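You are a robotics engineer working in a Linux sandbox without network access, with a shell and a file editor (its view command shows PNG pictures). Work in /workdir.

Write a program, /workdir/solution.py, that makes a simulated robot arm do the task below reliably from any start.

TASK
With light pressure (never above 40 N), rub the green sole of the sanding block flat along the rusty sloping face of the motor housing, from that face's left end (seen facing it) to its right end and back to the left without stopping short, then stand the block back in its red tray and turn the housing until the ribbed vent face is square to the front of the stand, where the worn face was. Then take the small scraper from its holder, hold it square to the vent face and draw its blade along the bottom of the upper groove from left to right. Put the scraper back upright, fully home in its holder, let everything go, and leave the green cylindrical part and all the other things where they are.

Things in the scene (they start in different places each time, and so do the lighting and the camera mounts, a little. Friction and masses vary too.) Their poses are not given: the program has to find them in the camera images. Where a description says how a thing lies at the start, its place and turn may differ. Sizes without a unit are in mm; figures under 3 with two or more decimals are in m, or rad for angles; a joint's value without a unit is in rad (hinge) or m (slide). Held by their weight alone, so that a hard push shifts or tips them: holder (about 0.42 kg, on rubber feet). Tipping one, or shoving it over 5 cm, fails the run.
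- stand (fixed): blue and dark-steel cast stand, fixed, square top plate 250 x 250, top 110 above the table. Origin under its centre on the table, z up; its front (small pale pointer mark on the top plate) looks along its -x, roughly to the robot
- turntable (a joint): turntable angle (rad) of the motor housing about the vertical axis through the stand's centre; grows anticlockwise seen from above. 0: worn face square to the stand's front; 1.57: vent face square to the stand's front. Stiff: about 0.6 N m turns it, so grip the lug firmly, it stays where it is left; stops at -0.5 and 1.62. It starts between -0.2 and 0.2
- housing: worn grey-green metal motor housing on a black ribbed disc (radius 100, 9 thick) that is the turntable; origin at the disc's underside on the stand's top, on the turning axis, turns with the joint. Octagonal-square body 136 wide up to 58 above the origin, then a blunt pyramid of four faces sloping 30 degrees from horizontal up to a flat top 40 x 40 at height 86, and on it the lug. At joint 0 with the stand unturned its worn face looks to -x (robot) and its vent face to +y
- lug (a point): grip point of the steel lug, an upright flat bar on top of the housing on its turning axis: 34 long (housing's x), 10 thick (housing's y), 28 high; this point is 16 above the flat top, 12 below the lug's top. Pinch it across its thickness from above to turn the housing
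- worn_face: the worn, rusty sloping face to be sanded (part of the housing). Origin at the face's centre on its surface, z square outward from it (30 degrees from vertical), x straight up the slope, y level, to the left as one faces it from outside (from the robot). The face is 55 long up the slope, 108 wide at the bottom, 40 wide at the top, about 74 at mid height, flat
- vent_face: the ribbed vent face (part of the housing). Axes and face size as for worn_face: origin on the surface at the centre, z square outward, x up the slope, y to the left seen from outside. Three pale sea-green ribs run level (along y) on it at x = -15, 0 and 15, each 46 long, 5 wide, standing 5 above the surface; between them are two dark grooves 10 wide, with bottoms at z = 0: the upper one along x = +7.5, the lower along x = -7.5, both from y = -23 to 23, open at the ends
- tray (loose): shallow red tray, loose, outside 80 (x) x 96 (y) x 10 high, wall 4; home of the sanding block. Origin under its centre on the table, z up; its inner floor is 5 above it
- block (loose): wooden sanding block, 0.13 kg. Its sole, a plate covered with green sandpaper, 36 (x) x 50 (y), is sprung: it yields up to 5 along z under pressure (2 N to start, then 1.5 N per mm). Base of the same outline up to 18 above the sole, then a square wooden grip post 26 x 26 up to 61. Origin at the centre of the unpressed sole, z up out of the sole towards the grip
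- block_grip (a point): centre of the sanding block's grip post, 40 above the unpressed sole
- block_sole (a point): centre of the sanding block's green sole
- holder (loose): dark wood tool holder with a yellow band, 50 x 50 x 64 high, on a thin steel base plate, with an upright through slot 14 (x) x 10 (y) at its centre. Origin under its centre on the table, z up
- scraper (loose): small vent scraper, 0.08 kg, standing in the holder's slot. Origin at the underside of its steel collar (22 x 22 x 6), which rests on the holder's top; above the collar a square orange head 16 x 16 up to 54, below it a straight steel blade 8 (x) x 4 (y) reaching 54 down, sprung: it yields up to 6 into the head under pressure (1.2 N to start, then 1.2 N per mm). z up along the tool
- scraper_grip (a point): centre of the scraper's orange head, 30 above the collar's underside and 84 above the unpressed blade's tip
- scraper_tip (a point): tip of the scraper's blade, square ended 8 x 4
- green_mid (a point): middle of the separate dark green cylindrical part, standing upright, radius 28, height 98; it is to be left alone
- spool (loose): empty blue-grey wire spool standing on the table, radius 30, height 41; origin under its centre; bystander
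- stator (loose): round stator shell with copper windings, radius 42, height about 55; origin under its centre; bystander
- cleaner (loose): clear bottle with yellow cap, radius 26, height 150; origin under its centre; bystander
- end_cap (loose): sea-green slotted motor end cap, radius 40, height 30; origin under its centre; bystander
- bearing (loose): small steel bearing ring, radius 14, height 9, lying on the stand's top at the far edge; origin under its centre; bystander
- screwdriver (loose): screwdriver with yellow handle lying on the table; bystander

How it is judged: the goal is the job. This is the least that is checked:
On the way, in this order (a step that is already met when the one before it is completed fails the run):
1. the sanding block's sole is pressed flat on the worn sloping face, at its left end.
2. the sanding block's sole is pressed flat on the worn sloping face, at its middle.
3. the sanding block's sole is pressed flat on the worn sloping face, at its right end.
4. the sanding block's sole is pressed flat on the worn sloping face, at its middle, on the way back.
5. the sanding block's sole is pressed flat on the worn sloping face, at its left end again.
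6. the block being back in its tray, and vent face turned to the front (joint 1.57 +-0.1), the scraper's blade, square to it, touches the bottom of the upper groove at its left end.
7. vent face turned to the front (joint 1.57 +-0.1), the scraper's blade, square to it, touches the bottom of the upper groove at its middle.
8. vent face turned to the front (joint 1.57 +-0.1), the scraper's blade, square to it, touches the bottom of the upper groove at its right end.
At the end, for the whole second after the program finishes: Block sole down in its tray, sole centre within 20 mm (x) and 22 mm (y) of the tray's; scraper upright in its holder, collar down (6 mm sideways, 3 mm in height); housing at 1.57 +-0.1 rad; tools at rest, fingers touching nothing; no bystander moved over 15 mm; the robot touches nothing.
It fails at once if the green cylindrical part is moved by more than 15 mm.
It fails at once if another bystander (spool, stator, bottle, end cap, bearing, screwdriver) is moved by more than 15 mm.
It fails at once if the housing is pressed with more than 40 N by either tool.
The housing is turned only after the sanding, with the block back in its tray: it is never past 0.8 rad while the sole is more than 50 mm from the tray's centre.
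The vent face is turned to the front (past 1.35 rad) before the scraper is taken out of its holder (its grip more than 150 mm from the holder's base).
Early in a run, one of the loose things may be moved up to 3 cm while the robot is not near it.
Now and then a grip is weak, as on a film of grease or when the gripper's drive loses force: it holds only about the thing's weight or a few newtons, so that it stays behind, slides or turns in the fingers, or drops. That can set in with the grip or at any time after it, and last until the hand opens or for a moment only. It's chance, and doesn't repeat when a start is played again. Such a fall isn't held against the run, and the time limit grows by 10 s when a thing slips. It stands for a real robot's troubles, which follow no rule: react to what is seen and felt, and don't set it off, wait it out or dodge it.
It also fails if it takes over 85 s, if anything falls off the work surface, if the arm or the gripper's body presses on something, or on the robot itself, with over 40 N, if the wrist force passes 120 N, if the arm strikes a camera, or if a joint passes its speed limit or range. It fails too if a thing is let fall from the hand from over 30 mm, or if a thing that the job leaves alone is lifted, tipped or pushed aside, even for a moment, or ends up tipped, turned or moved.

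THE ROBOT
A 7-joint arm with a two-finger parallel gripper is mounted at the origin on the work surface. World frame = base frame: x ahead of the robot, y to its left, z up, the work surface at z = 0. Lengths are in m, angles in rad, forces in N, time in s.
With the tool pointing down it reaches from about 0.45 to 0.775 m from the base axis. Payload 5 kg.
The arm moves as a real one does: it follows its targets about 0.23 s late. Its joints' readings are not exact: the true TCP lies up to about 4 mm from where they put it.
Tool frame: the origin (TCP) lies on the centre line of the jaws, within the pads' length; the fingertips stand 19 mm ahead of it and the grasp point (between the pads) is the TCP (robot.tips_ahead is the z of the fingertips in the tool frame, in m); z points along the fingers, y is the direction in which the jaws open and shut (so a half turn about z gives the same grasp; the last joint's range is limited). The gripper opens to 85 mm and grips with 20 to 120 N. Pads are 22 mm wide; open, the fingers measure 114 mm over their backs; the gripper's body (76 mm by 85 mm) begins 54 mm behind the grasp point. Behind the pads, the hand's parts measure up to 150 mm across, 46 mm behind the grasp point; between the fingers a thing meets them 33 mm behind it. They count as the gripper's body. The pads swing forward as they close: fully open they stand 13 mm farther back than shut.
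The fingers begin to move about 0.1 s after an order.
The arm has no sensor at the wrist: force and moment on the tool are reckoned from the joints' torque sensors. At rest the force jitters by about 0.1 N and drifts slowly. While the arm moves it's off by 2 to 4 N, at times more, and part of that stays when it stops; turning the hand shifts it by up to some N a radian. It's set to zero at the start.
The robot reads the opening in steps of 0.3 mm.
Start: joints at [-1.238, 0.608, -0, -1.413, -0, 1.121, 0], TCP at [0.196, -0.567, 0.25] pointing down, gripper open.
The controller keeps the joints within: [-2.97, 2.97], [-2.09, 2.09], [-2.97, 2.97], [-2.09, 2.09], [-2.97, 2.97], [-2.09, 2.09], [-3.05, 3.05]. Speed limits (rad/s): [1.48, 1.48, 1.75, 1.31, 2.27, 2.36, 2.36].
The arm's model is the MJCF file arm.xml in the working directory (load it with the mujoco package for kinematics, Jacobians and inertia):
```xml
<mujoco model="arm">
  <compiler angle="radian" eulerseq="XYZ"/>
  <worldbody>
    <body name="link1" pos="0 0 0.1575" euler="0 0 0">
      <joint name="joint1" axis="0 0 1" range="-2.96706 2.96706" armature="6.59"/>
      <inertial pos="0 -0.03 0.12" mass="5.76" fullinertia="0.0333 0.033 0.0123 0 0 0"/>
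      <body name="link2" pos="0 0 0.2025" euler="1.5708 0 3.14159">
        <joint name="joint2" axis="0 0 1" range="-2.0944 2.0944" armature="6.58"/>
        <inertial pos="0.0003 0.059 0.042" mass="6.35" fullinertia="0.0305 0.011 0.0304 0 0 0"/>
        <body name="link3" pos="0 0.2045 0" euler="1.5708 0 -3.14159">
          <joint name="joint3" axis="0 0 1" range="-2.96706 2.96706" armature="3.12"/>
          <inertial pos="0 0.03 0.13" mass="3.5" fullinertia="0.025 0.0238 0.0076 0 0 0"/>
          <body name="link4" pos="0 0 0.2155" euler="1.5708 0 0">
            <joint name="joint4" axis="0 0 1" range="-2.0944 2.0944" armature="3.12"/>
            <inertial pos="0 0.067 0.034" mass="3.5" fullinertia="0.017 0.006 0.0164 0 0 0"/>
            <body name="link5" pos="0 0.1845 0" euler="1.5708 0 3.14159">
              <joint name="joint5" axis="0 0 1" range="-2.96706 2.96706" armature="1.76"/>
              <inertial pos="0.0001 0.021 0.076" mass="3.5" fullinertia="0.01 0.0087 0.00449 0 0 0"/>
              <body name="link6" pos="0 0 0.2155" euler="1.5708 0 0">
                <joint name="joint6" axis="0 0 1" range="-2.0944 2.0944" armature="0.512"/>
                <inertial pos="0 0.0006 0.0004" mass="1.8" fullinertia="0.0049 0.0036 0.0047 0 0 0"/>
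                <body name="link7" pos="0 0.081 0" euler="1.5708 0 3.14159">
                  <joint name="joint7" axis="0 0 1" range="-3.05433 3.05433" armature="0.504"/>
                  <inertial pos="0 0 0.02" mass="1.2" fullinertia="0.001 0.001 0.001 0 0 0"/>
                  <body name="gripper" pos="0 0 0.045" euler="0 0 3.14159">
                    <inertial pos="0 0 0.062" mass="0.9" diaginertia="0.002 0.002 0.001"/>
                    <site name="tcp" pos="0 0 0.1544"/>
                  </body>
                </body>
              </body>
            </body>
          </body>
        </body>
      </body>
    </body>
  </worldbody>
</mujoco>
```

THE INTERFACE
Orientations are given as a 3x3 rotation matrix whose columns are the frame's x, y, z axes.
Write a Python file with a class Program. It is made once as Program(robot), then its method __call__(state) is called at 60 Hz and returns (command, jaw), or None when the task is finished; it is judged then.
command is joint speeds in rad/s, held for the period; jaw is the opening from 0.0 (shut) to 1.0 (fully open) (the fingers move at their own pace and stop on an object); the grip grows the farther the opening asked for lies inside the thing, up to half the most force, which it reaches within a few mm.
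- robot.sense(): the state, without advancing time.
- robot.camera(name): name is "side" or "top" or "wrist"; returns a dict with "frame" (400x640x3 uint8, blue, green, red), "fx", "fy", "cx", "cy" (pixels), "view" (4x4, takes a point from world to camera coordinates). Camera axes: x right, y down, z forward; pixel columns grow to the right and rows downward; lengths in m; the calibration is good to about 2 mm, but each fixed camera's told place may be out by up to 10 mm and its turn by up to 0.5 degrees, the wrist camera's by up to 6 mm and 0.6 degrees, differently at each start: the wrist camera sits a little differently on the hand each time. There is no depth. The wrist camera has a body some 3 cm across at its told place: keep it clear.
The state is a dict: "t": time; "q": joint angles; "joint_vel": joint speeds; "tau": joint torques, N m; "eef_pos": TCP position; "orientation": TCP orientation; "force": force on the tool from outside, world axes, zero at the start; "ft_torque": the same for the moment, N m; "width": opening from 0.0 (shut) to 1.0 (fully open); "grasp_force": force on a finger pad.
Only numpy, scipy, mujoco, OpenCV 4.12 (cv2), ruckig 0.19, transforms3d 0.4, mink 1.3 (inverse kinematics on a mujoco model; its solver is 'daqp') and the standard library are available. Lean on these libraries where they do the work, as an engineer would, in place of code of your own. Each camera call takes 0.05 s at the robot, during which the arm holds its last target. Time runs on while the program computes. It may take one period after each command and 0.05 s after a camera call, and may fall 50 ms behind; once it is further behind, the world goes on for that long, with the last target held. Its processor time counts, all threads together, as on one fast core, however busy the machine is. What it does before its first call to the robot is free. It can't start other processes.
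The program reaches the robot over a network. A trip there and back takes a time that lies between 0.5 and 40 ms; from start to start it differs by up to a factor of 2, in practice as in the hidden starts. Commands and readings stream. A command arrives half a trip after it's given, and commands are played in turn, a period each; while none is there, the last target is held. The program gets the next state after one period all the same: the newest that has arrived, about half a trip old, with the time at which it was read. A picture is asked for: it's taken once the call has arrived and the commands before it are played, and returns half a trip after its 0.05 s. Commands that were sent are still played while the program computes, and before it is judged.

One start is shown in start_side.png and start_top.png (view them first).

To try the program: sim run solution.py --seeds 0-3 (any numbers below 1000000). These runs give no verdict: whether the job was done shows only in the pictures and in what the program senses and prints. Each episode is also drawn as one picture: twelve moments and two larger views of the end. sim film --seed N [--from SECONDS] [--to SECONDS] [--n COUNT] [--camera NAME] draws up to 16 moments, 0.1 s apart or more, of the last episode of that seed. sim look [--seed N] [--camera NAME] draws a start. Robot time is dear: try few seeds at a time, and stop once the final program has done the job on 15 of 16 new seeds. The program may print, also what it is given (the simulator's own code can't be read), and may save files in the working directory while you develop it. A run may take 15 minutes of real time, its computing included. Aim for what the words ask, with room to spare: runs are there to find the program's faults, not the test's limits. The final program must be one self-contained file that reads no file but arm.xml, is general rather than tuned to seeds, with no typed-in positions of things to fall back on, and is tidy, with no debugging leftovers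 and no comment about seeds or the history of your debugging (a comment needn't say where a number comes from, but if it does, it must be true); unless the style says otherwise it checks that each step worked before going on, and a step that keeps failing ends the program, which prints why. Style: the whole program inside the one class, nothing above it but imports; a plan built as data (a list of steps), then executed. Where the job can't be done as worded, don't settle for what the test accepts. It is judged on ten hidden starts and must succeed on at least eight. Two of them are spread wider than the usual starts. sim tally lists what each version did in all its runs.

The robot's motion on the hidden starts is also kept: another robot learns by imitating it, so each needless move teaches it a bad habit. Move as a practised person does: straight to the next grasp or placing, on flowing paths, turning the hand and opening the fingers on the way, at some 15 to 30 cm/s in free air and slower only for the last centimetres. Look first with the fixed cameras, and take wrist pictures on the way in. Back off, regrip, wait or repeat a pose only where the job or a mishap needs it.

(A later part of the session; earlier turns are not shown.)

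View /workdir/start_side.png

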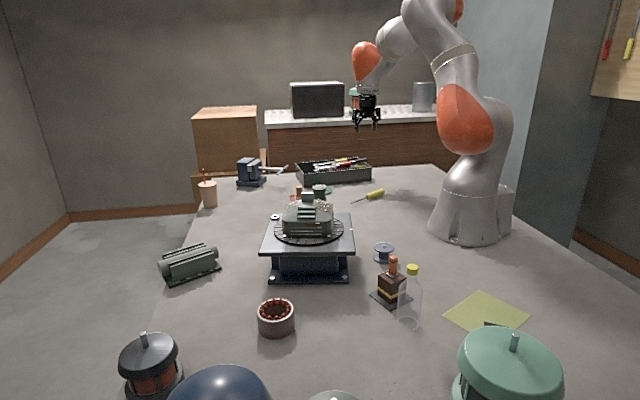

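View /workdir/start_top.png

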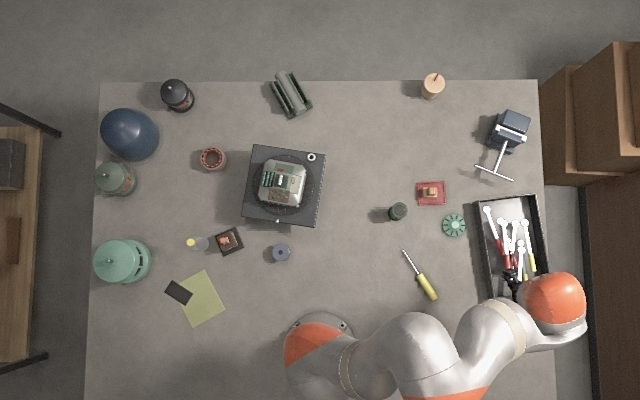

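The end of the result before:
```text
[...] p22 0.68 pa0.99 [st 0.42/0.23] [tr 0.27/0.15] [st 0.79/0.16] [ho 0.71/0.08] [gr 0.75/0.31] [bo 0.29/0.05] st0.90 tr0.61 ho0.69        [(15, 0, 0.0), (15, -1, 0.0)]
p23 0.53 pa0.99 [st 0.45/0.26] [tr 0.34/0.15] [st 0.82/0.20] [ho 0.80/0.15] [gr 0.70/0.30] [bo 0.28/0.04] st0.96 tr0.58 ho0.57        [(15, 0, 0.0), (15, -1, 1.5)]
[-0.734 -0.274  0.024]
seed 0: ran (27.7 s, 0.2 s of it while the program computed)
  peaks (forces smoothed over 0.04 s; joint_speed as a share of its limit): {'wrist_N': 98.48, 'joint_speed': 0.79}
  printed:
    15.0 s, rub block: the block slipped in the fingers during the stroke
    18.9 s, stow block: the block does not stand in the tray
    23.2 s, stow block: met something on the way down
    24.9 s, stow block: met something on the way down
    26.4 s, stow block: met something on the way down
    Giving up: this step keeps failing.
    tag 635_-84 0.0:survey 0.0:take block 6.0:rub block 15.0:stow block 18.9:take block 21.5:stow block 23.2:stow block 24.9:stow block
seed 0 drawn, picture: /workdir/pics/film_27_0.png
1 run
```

```bash
cd /workdir; python dev/show.py 635_-84
```

View /workdir/pics/a.png

View /workdir/pics/b.png

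```text
  0.0 +0.00 survey        pads     q=0.96 [ 193.2 -564.7  250. ] -1.235 
  0.0 +0.00 survey        stand    q=0.99 [635.4 -84.  110. ] -0.222 
  0.0 +0.00 survey        tray     q=0.62 [555.7 202.5   0. ] 0.081 
  0.0 +0.00 survey        holder   q=0.58 [ 480.2 -288.2    0. ] 0.336 
  3.5 +0.13 take block    tray     q=0.89 [546.7 203.9   0.5] 0.024 
  3.5 +0.22 take block    block    q=0.85 [545.7 201.1  45.5] -0.078 
  4.3 +0.11 take block    tray     q=0.91 [545.9 201.7   0.2] 0.029 
  4.3 +0.14 take block    block    q=0.76 [545.  200.4  45.2] -0.077 
  7.4 +0.22 rub block     block    q=0.78 [564.1  62.9 241.2] -0.164 grip [4.7 0.  4.4] pitch -7.4
  7.4 +0.37 rub block     housing  q=0.71 [625.5 -88.1 109.2] -0.101 
  7.8 +0.23 rub block     block    q=0.83 [554.2 -14.2 260. ] -0.210 grip [-0.6  0.   3.7] pitch 16.0
  7.8 +0.29 rub block     housing  q=0.79 [625.4 -87.7 107.1] -0.098 
 14.8 +0.20 rub block     block    q=0.81 [556.9 -48.8 236.1] -0.099 grip [3.1 0.1 0.8] pitch 2.3
 15.8 +0.19 stow block    block    q=0.64 [560.6  91.9 238.2] -0.023 grip [ 7.7 -0.2 -0.9] pitch 4.9
 15.8 +0.26 stow block    tray     q=0.98 [545.2 203.1   0.8] 0.032 
 16.7 +0.22 stow block    block    q=0.72 [551.5 203.  101.4] 0.033 grip [14.6 -0.3 11.2] pitch -18.2
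 16.7 +0.25 stow block    tray     q=0.92 [545.7 201.7   0.2] 0.032 
 18.4 +0.10 stow block    tray     q=0.90 [545.9 201.   -0.3] 0.031 
 18.4 +0.15 stow block    block    q=0.48 [553.7 201.2  44.7] 0.033 
 18.9 +0.12 take block    tray     q=0.94 [545.3 201.5  -0.1] 0.031 
 18.9 +0.21 take block    block    q=0.86 [562.3 201.9  44.9] 0.025 
 19.8 +0.12 take block    tray     q=0.95 [545.8 201.9   0.4] 0.030 
 19.8 +0.17 take block    block    q=0.78 [564.  202.2  45.4] 0.023 
 21.5 +0.21 stow block    block    q=0.78 [568.  202.3  46.8] 0.025 grip [4.3 0.  0.7] pitch 7.9
 21.5 +0.31 stow block    tray     q=0.98 [546.5 201.6   0.4] 0.029 
 21.8 +0.18 stow block    block    q=0.71 [572.3 202.5  66.2] 0.028 grip [ 8.2 -0.1 -7.3] pitch 2.9
 21.8 +0.22 stow block    tray     q=0.98 [546.5 201.6   0.3] 0.029 
 23.2 +0.24 stow block    block    q=0.61 [552.2 201.7  54.6] 0.030 grip [ 12.8  -0.  -10. ] pitch -9.8
 23.2 +0.32 stow block    tray     q=0.93 [546.1 201.3   0.1] 0.032 
 23.6 +0.22 stow block    block    q=0.83 [553.3 201.7  61.6] 0.032 grip [15.5 -0.   0.9] pitch -25.3
 23.6 +0.25 stow block    tray     q=0.99 [546.  201.4   0.1] 0.032 
 24.9 +0.26 stow block    block    q=0.85 [546.  200.6  50.3] 0.029 grip [13.8 -0.1  0.6] pitch -25.9
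 24.9 +0.38 stow block    tray     q=0.94 [546.8 200.3  -0.1] 0.033 
 25.3 +0.25 stow block    block    q=0.86 [548.2 200.7  84.5] 0.028 grip [19.3  0.1 -4.4] pitch -24.4
 25.3 +0.28 stow block    tray     q=0.94 [546.5 200.6  -0.2] 0.031
```

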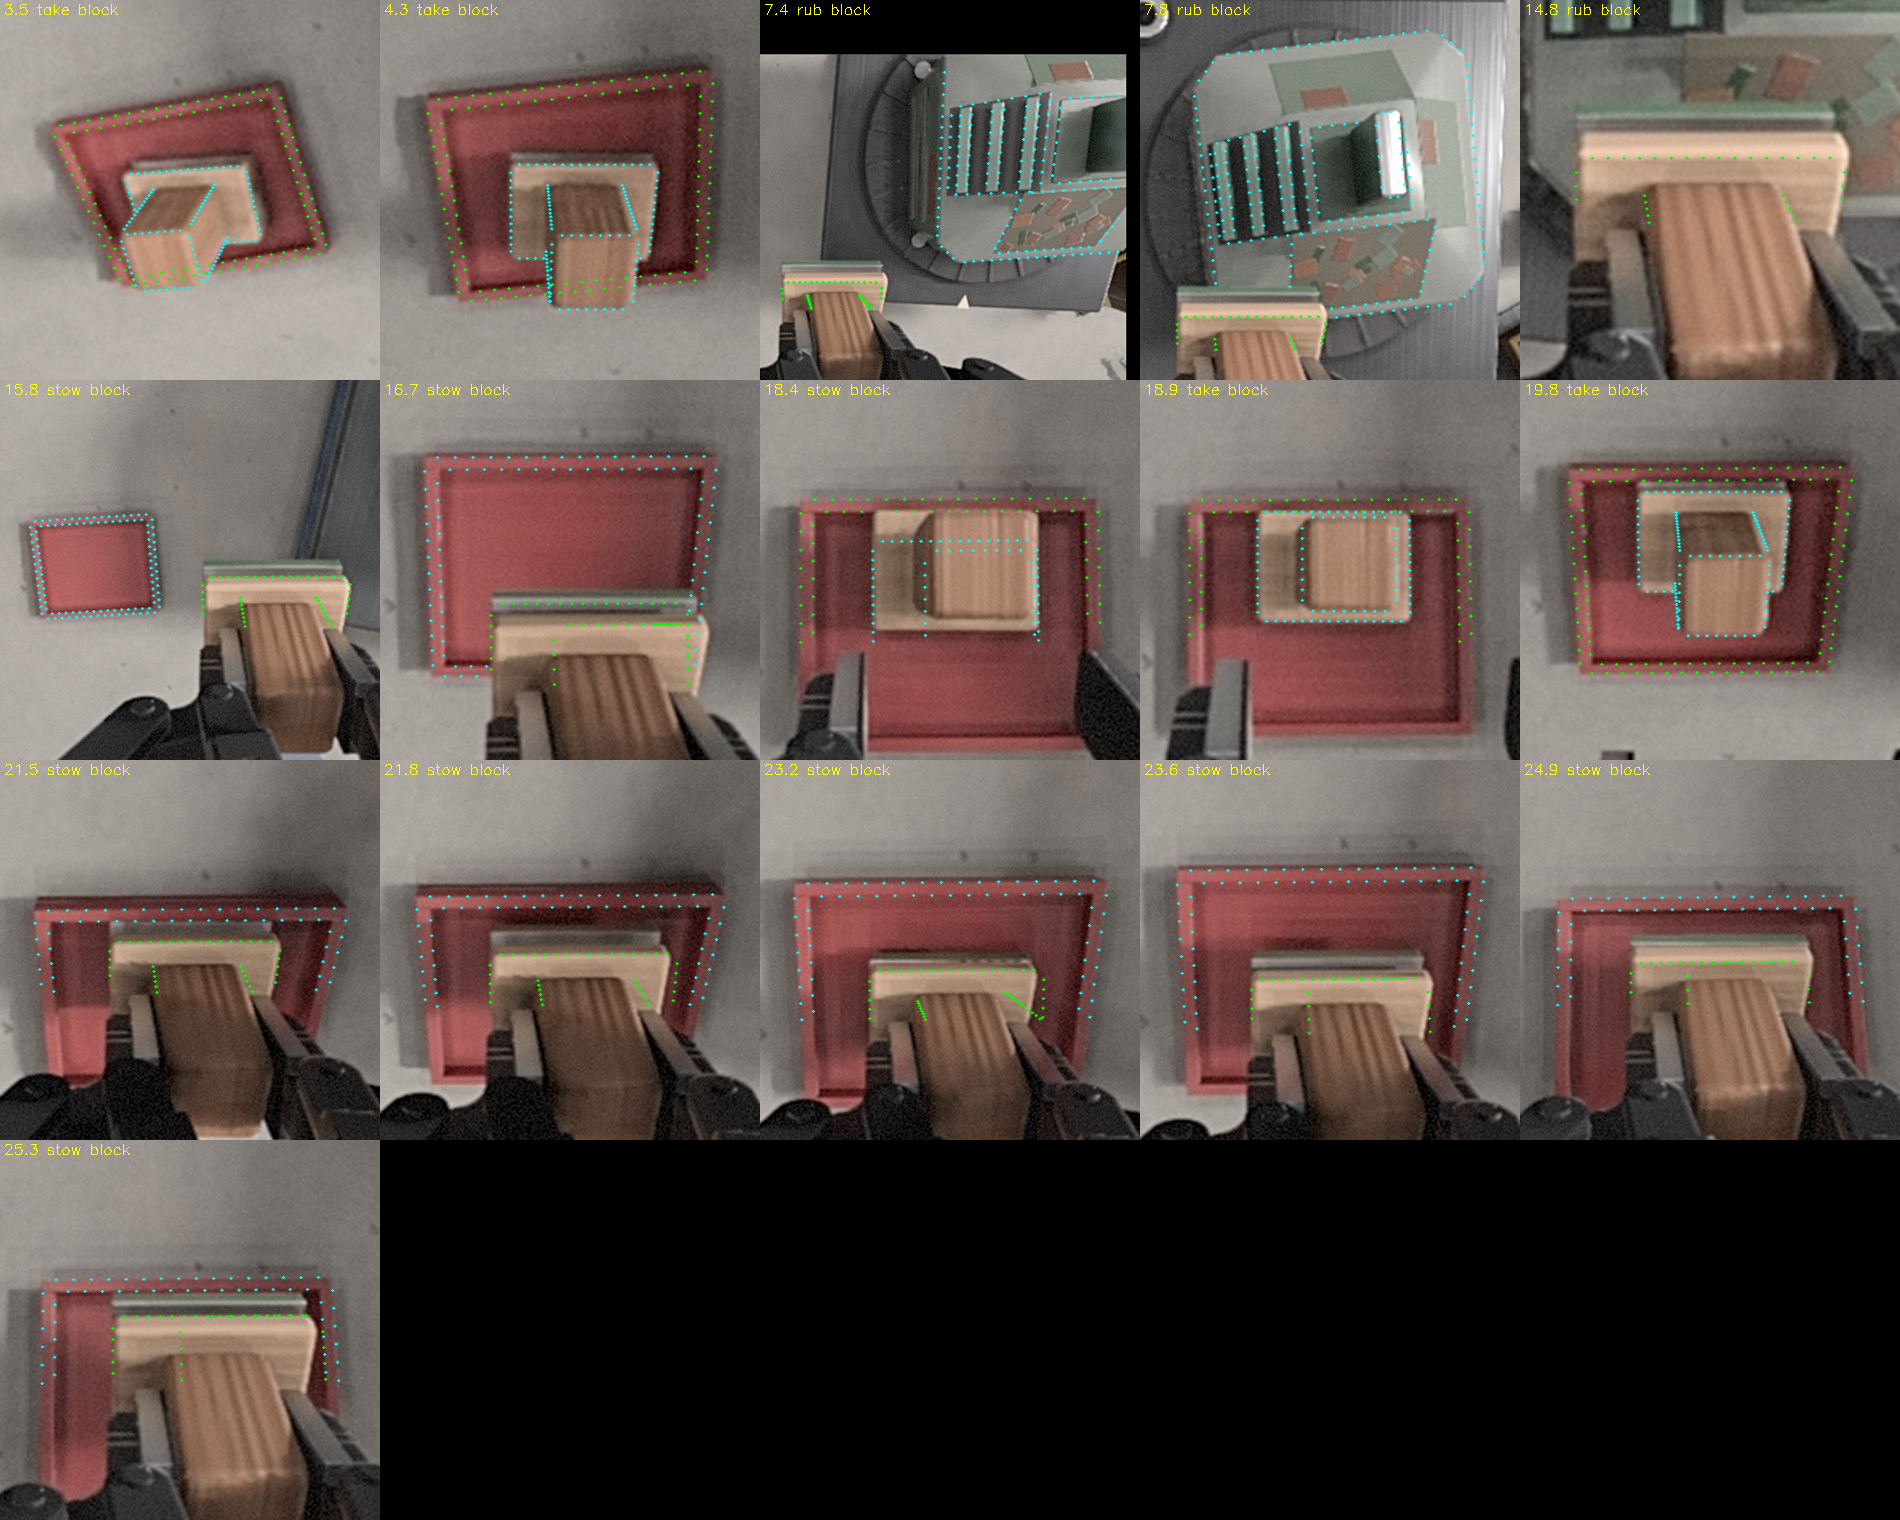

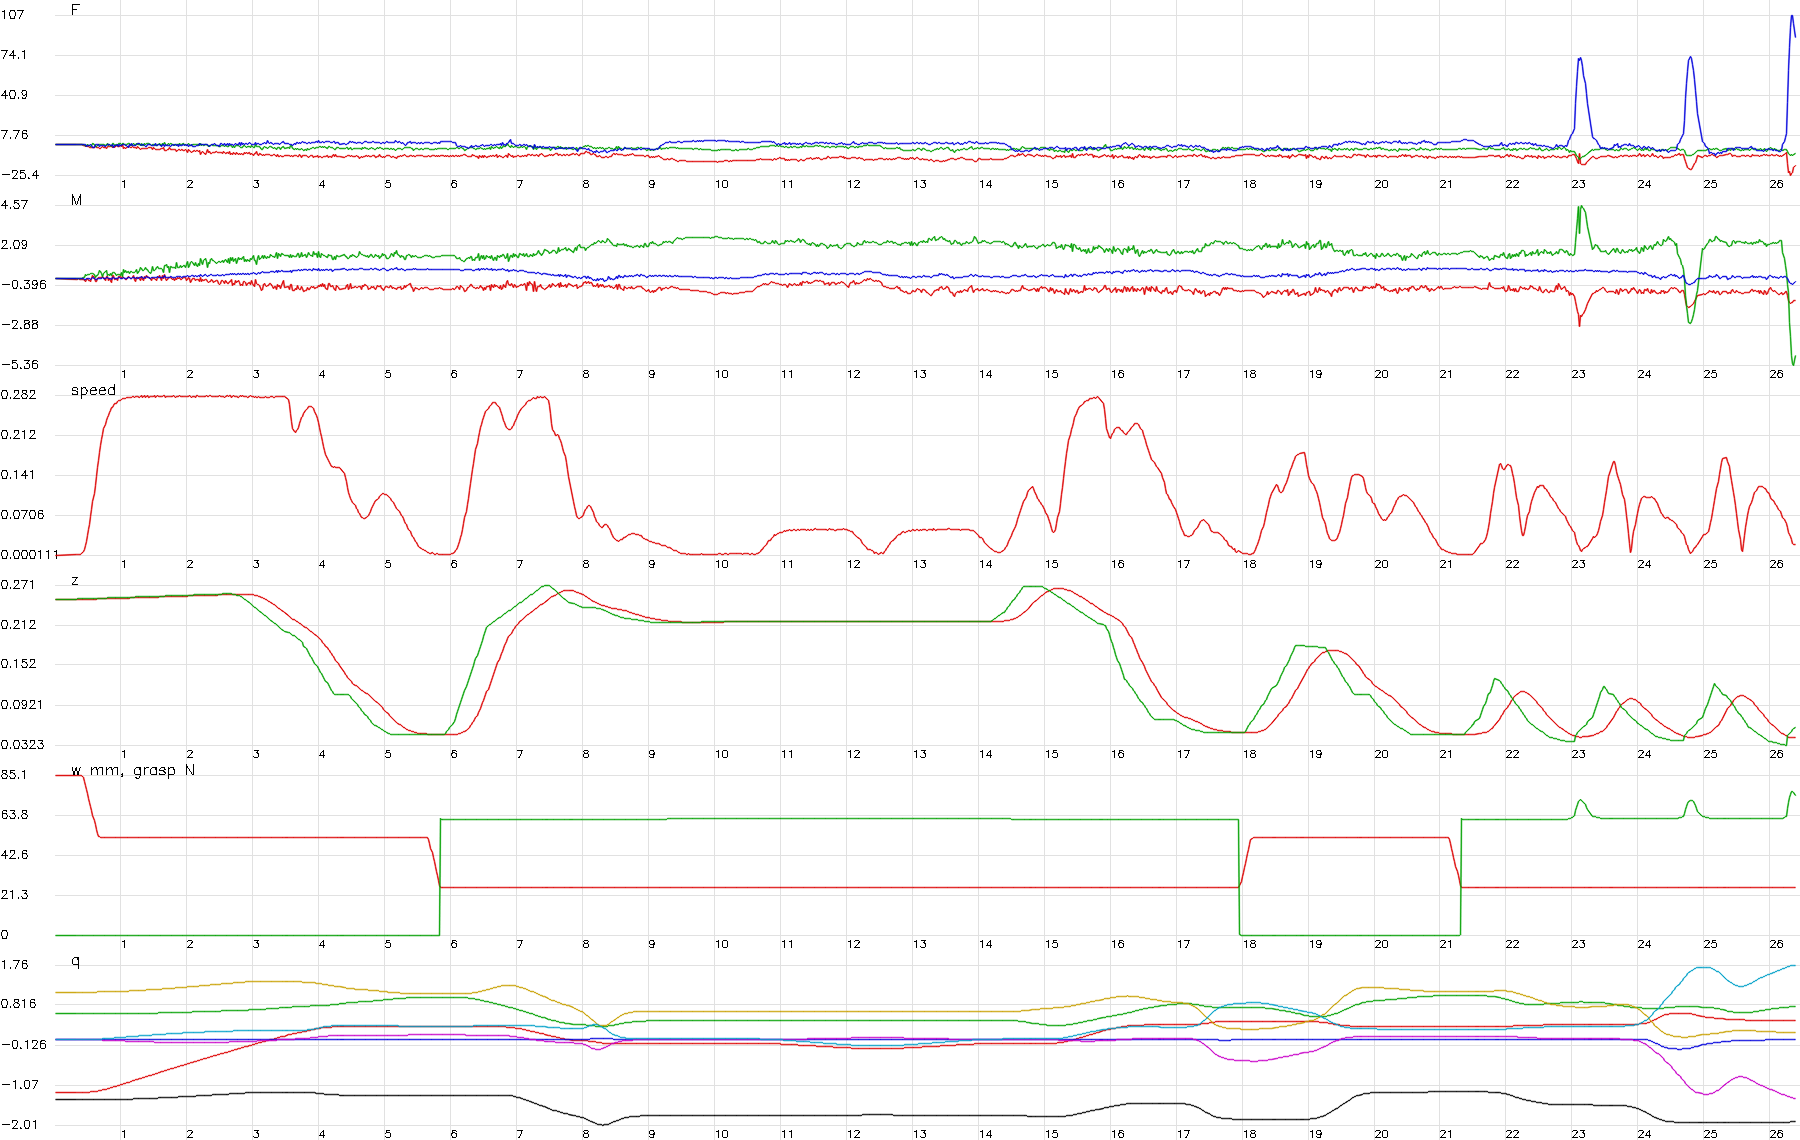

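```bash
cd /workdir; cat > dev/t6.py <<'E'
import sys; sys.path[:0]=['.','dev']
from solution import *; import pickle
s=Program(None); D=pickle.load(open(f'data/r_635_-84.pkl','rb'))
P=[p for p in D['pics'] if p['grip'][0]]; _,g,q=P[0]['grip']; print(g)
ims=[]
for i,p in enumerate([P[0],P[0],P[2],P[4]]):
    k=6;M=np.array([[k,0,-k*290.],[0,k,-k*160]]); im=cv2.warpAffine(p['frame'],M,(900,900),flags=cv2.INTER_CUBIC)
    if i:
      for r in [s.rect(18,25,z) for z in (-40,-36,-31,-22)]+[s.rect(13,13,-22),s.rect(13,13,21)]:
        uv=s.project(p,s.apply(p['hand']@g@q,r))
        for u in uv: cv2.circle(im,tuple((M@np.r_[u,1]).astype(int).tolist()),3,(0,255,0),-1)
    ims.append(im)
cv2.imwrite('pics/a.png',np.vstack([np.hstack(ims[:2]),np.hstack(ims[2:])]))
E
python dev/t6.py
```

View /workdir/pics/a.png

```text
[[ 9.65903509e-01  3.17063895e-17 -2.58902318e-01  8.14670905e-04]
 [ 0.00000000e+00 -1.00000000e+00 -1.22464680e-16  0.00000000e+00]
 [-2.58902318e-01  1.18289064e-16 -9.65903509e-01  2.97170506e-03]
 [ 0.00000000e+00  0.00000000e+00  0.00000000e+00  1.00000000e+00]]
```

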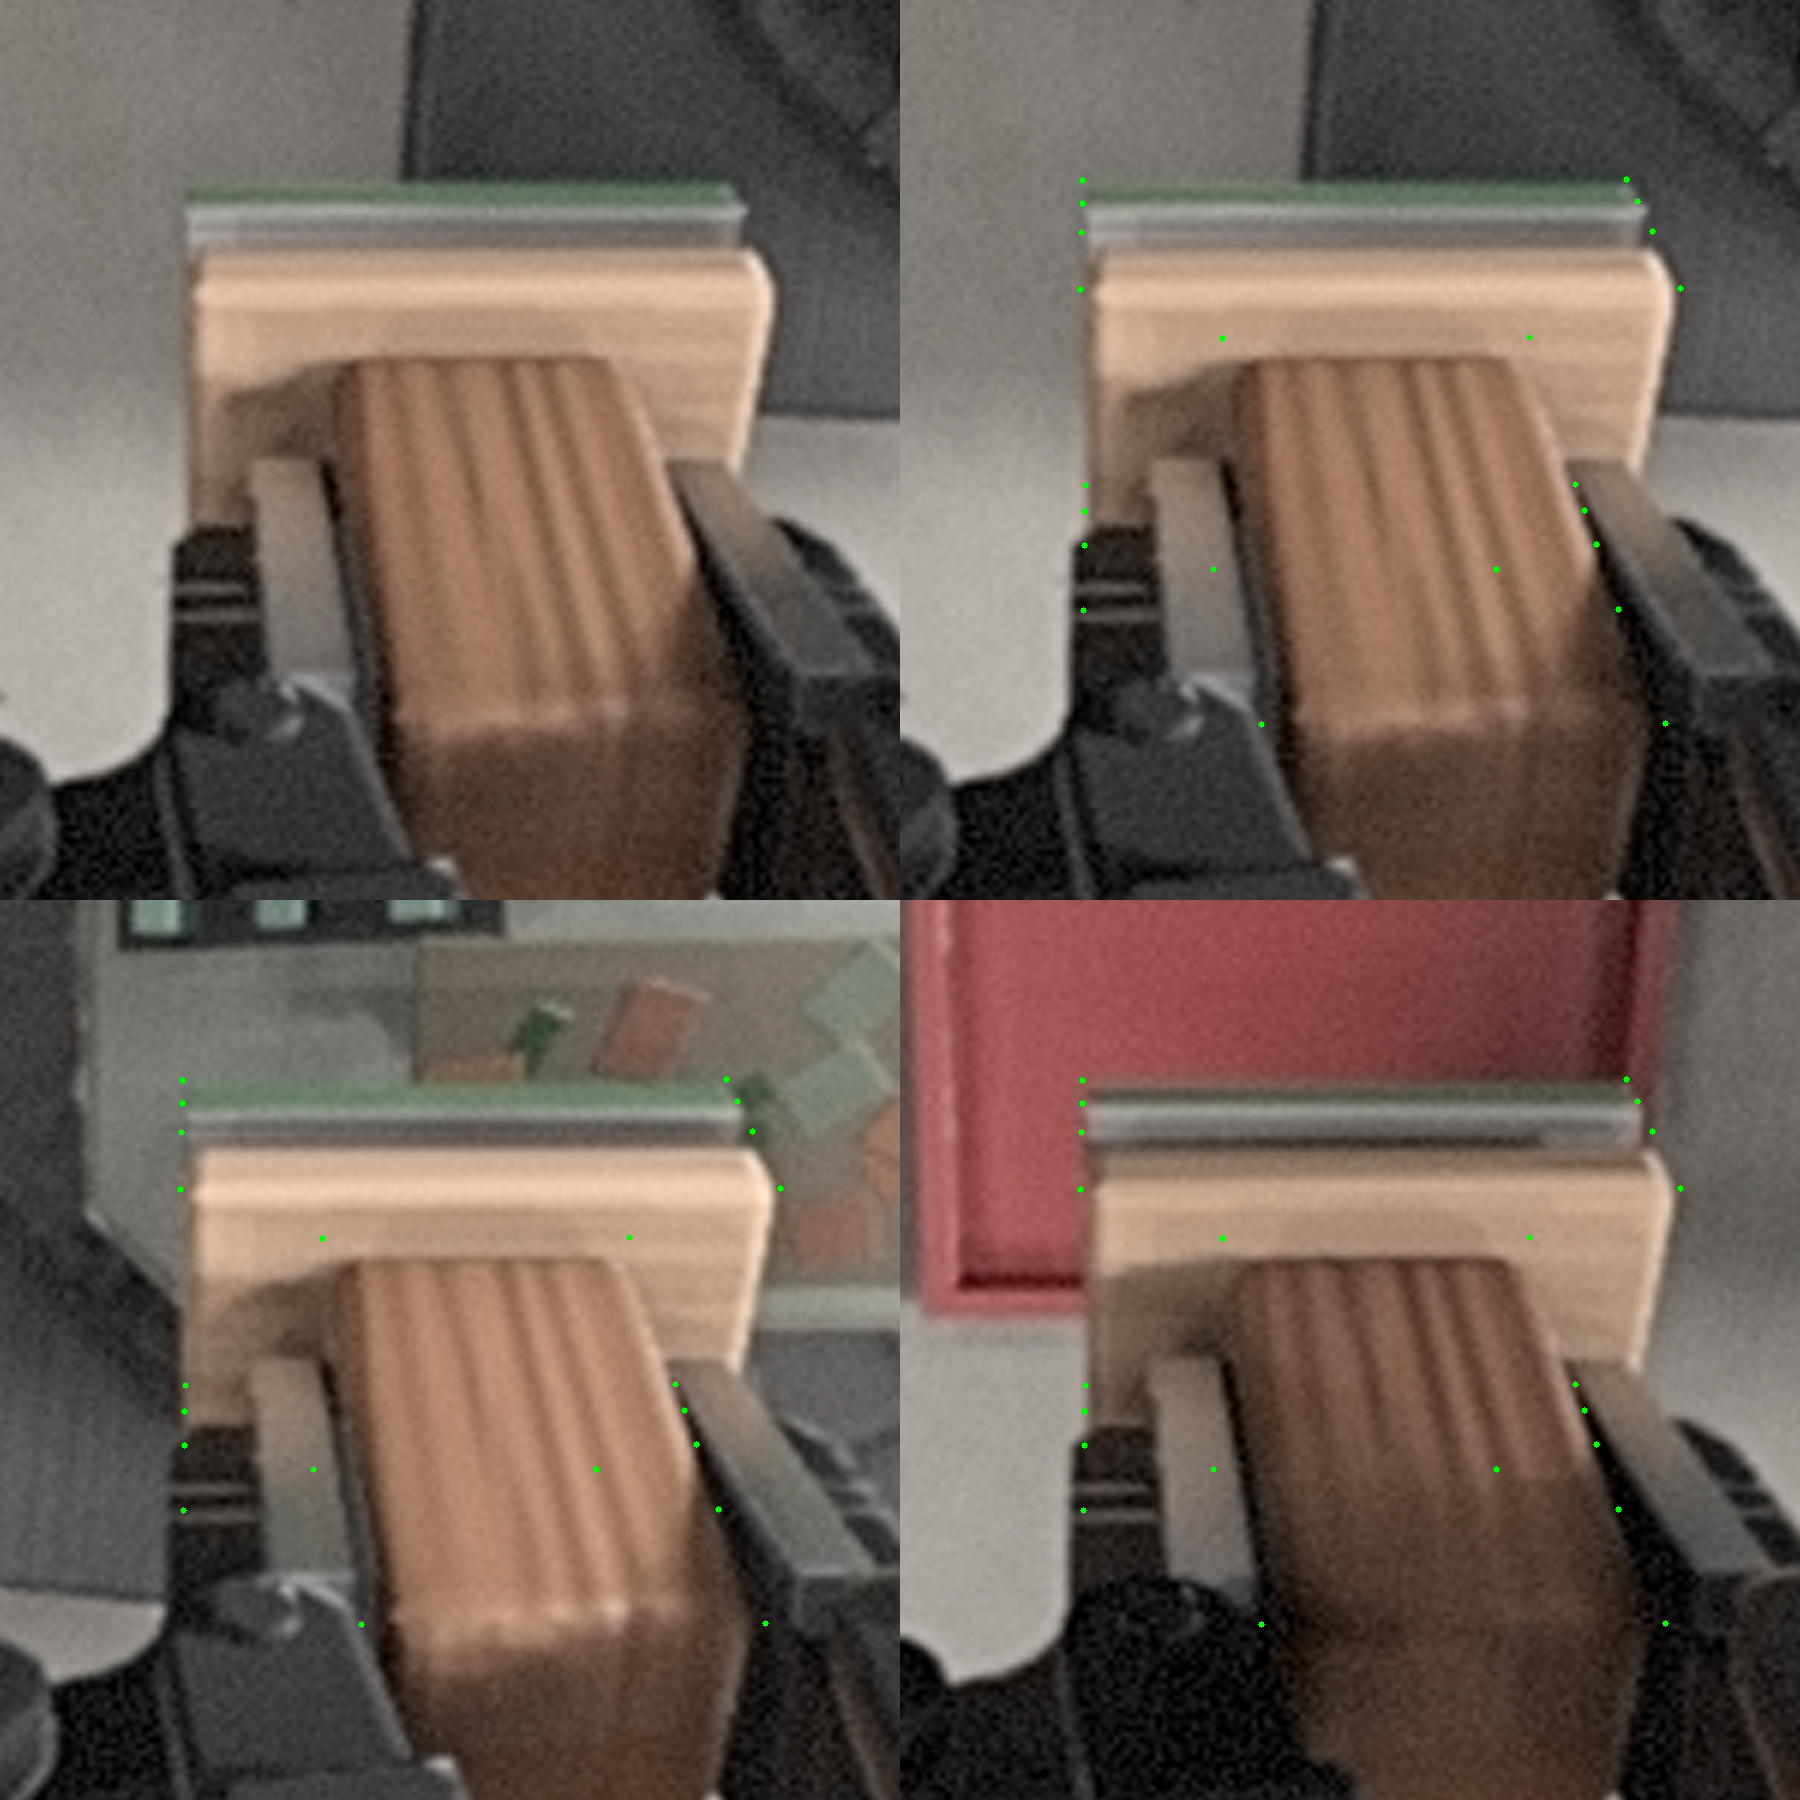

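```bash
cd /workdir; cat > dev/t7.py <<'E'
import pickle,numpy as np
from scipy.optimize import least_squares
from scipy.signal import lfilter
D=pickle.load(open(f'data/r_635_-84.pkl','rb')); L=[l for l in D['log'] if l['t']<22]; G=lambda k:np.array([l[k] for l in L]); t=G('t'); print(np.unique(np.diff(t).round(4),return_counts=True))
tt=np.arange(0.5,21.9,.002)
for j in (0,1,3,6):
    u=np.interp(tt,t+1e-7*np.arange(len(t)),G('qt')[:,j]); y=np.interp(tt,t+1e-7*np.arange(len(t)),G('q')[:,j])
    def f(x):
        v=np.interp(tt-x[0],tt,u)-u[0]
        for T in x[1:]: a=np.exp(-.002/abs(T)); v=lfilter([1-a],[1,-a],v)
        return (v+u[0]-y)[600:]
    for x0 in ([.05,.15],[.03,.12,.06]):
        r=least_squares(f,x0); print(j,r.x.round(3),r.fun.std())
E
python dev/t7.py
```

```text
(array([0.0166, 0.0167, 0.0666, 0.0667, 0.075 , 0.325 ]), array([417, 832,   2,   5,   5,   1]))
0 [0.109 0.129] 0.0004771151551869389
0 [0.066 0.11  0.063] 0.00033078196433740755
1 [0.11  0.129] 0.0004569082657793669
1 [0.07  0.116 0.053] 0.00034827389339378166
3 [0.11  0.129] 0.0007398691669384145
3 [0.074 0.118 0.048] 0.0005329516462371613
6 [0.108 0.132] 0.001024662336427058
6 [0.068 0.114 0.057] 0.0005057796228776591
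```

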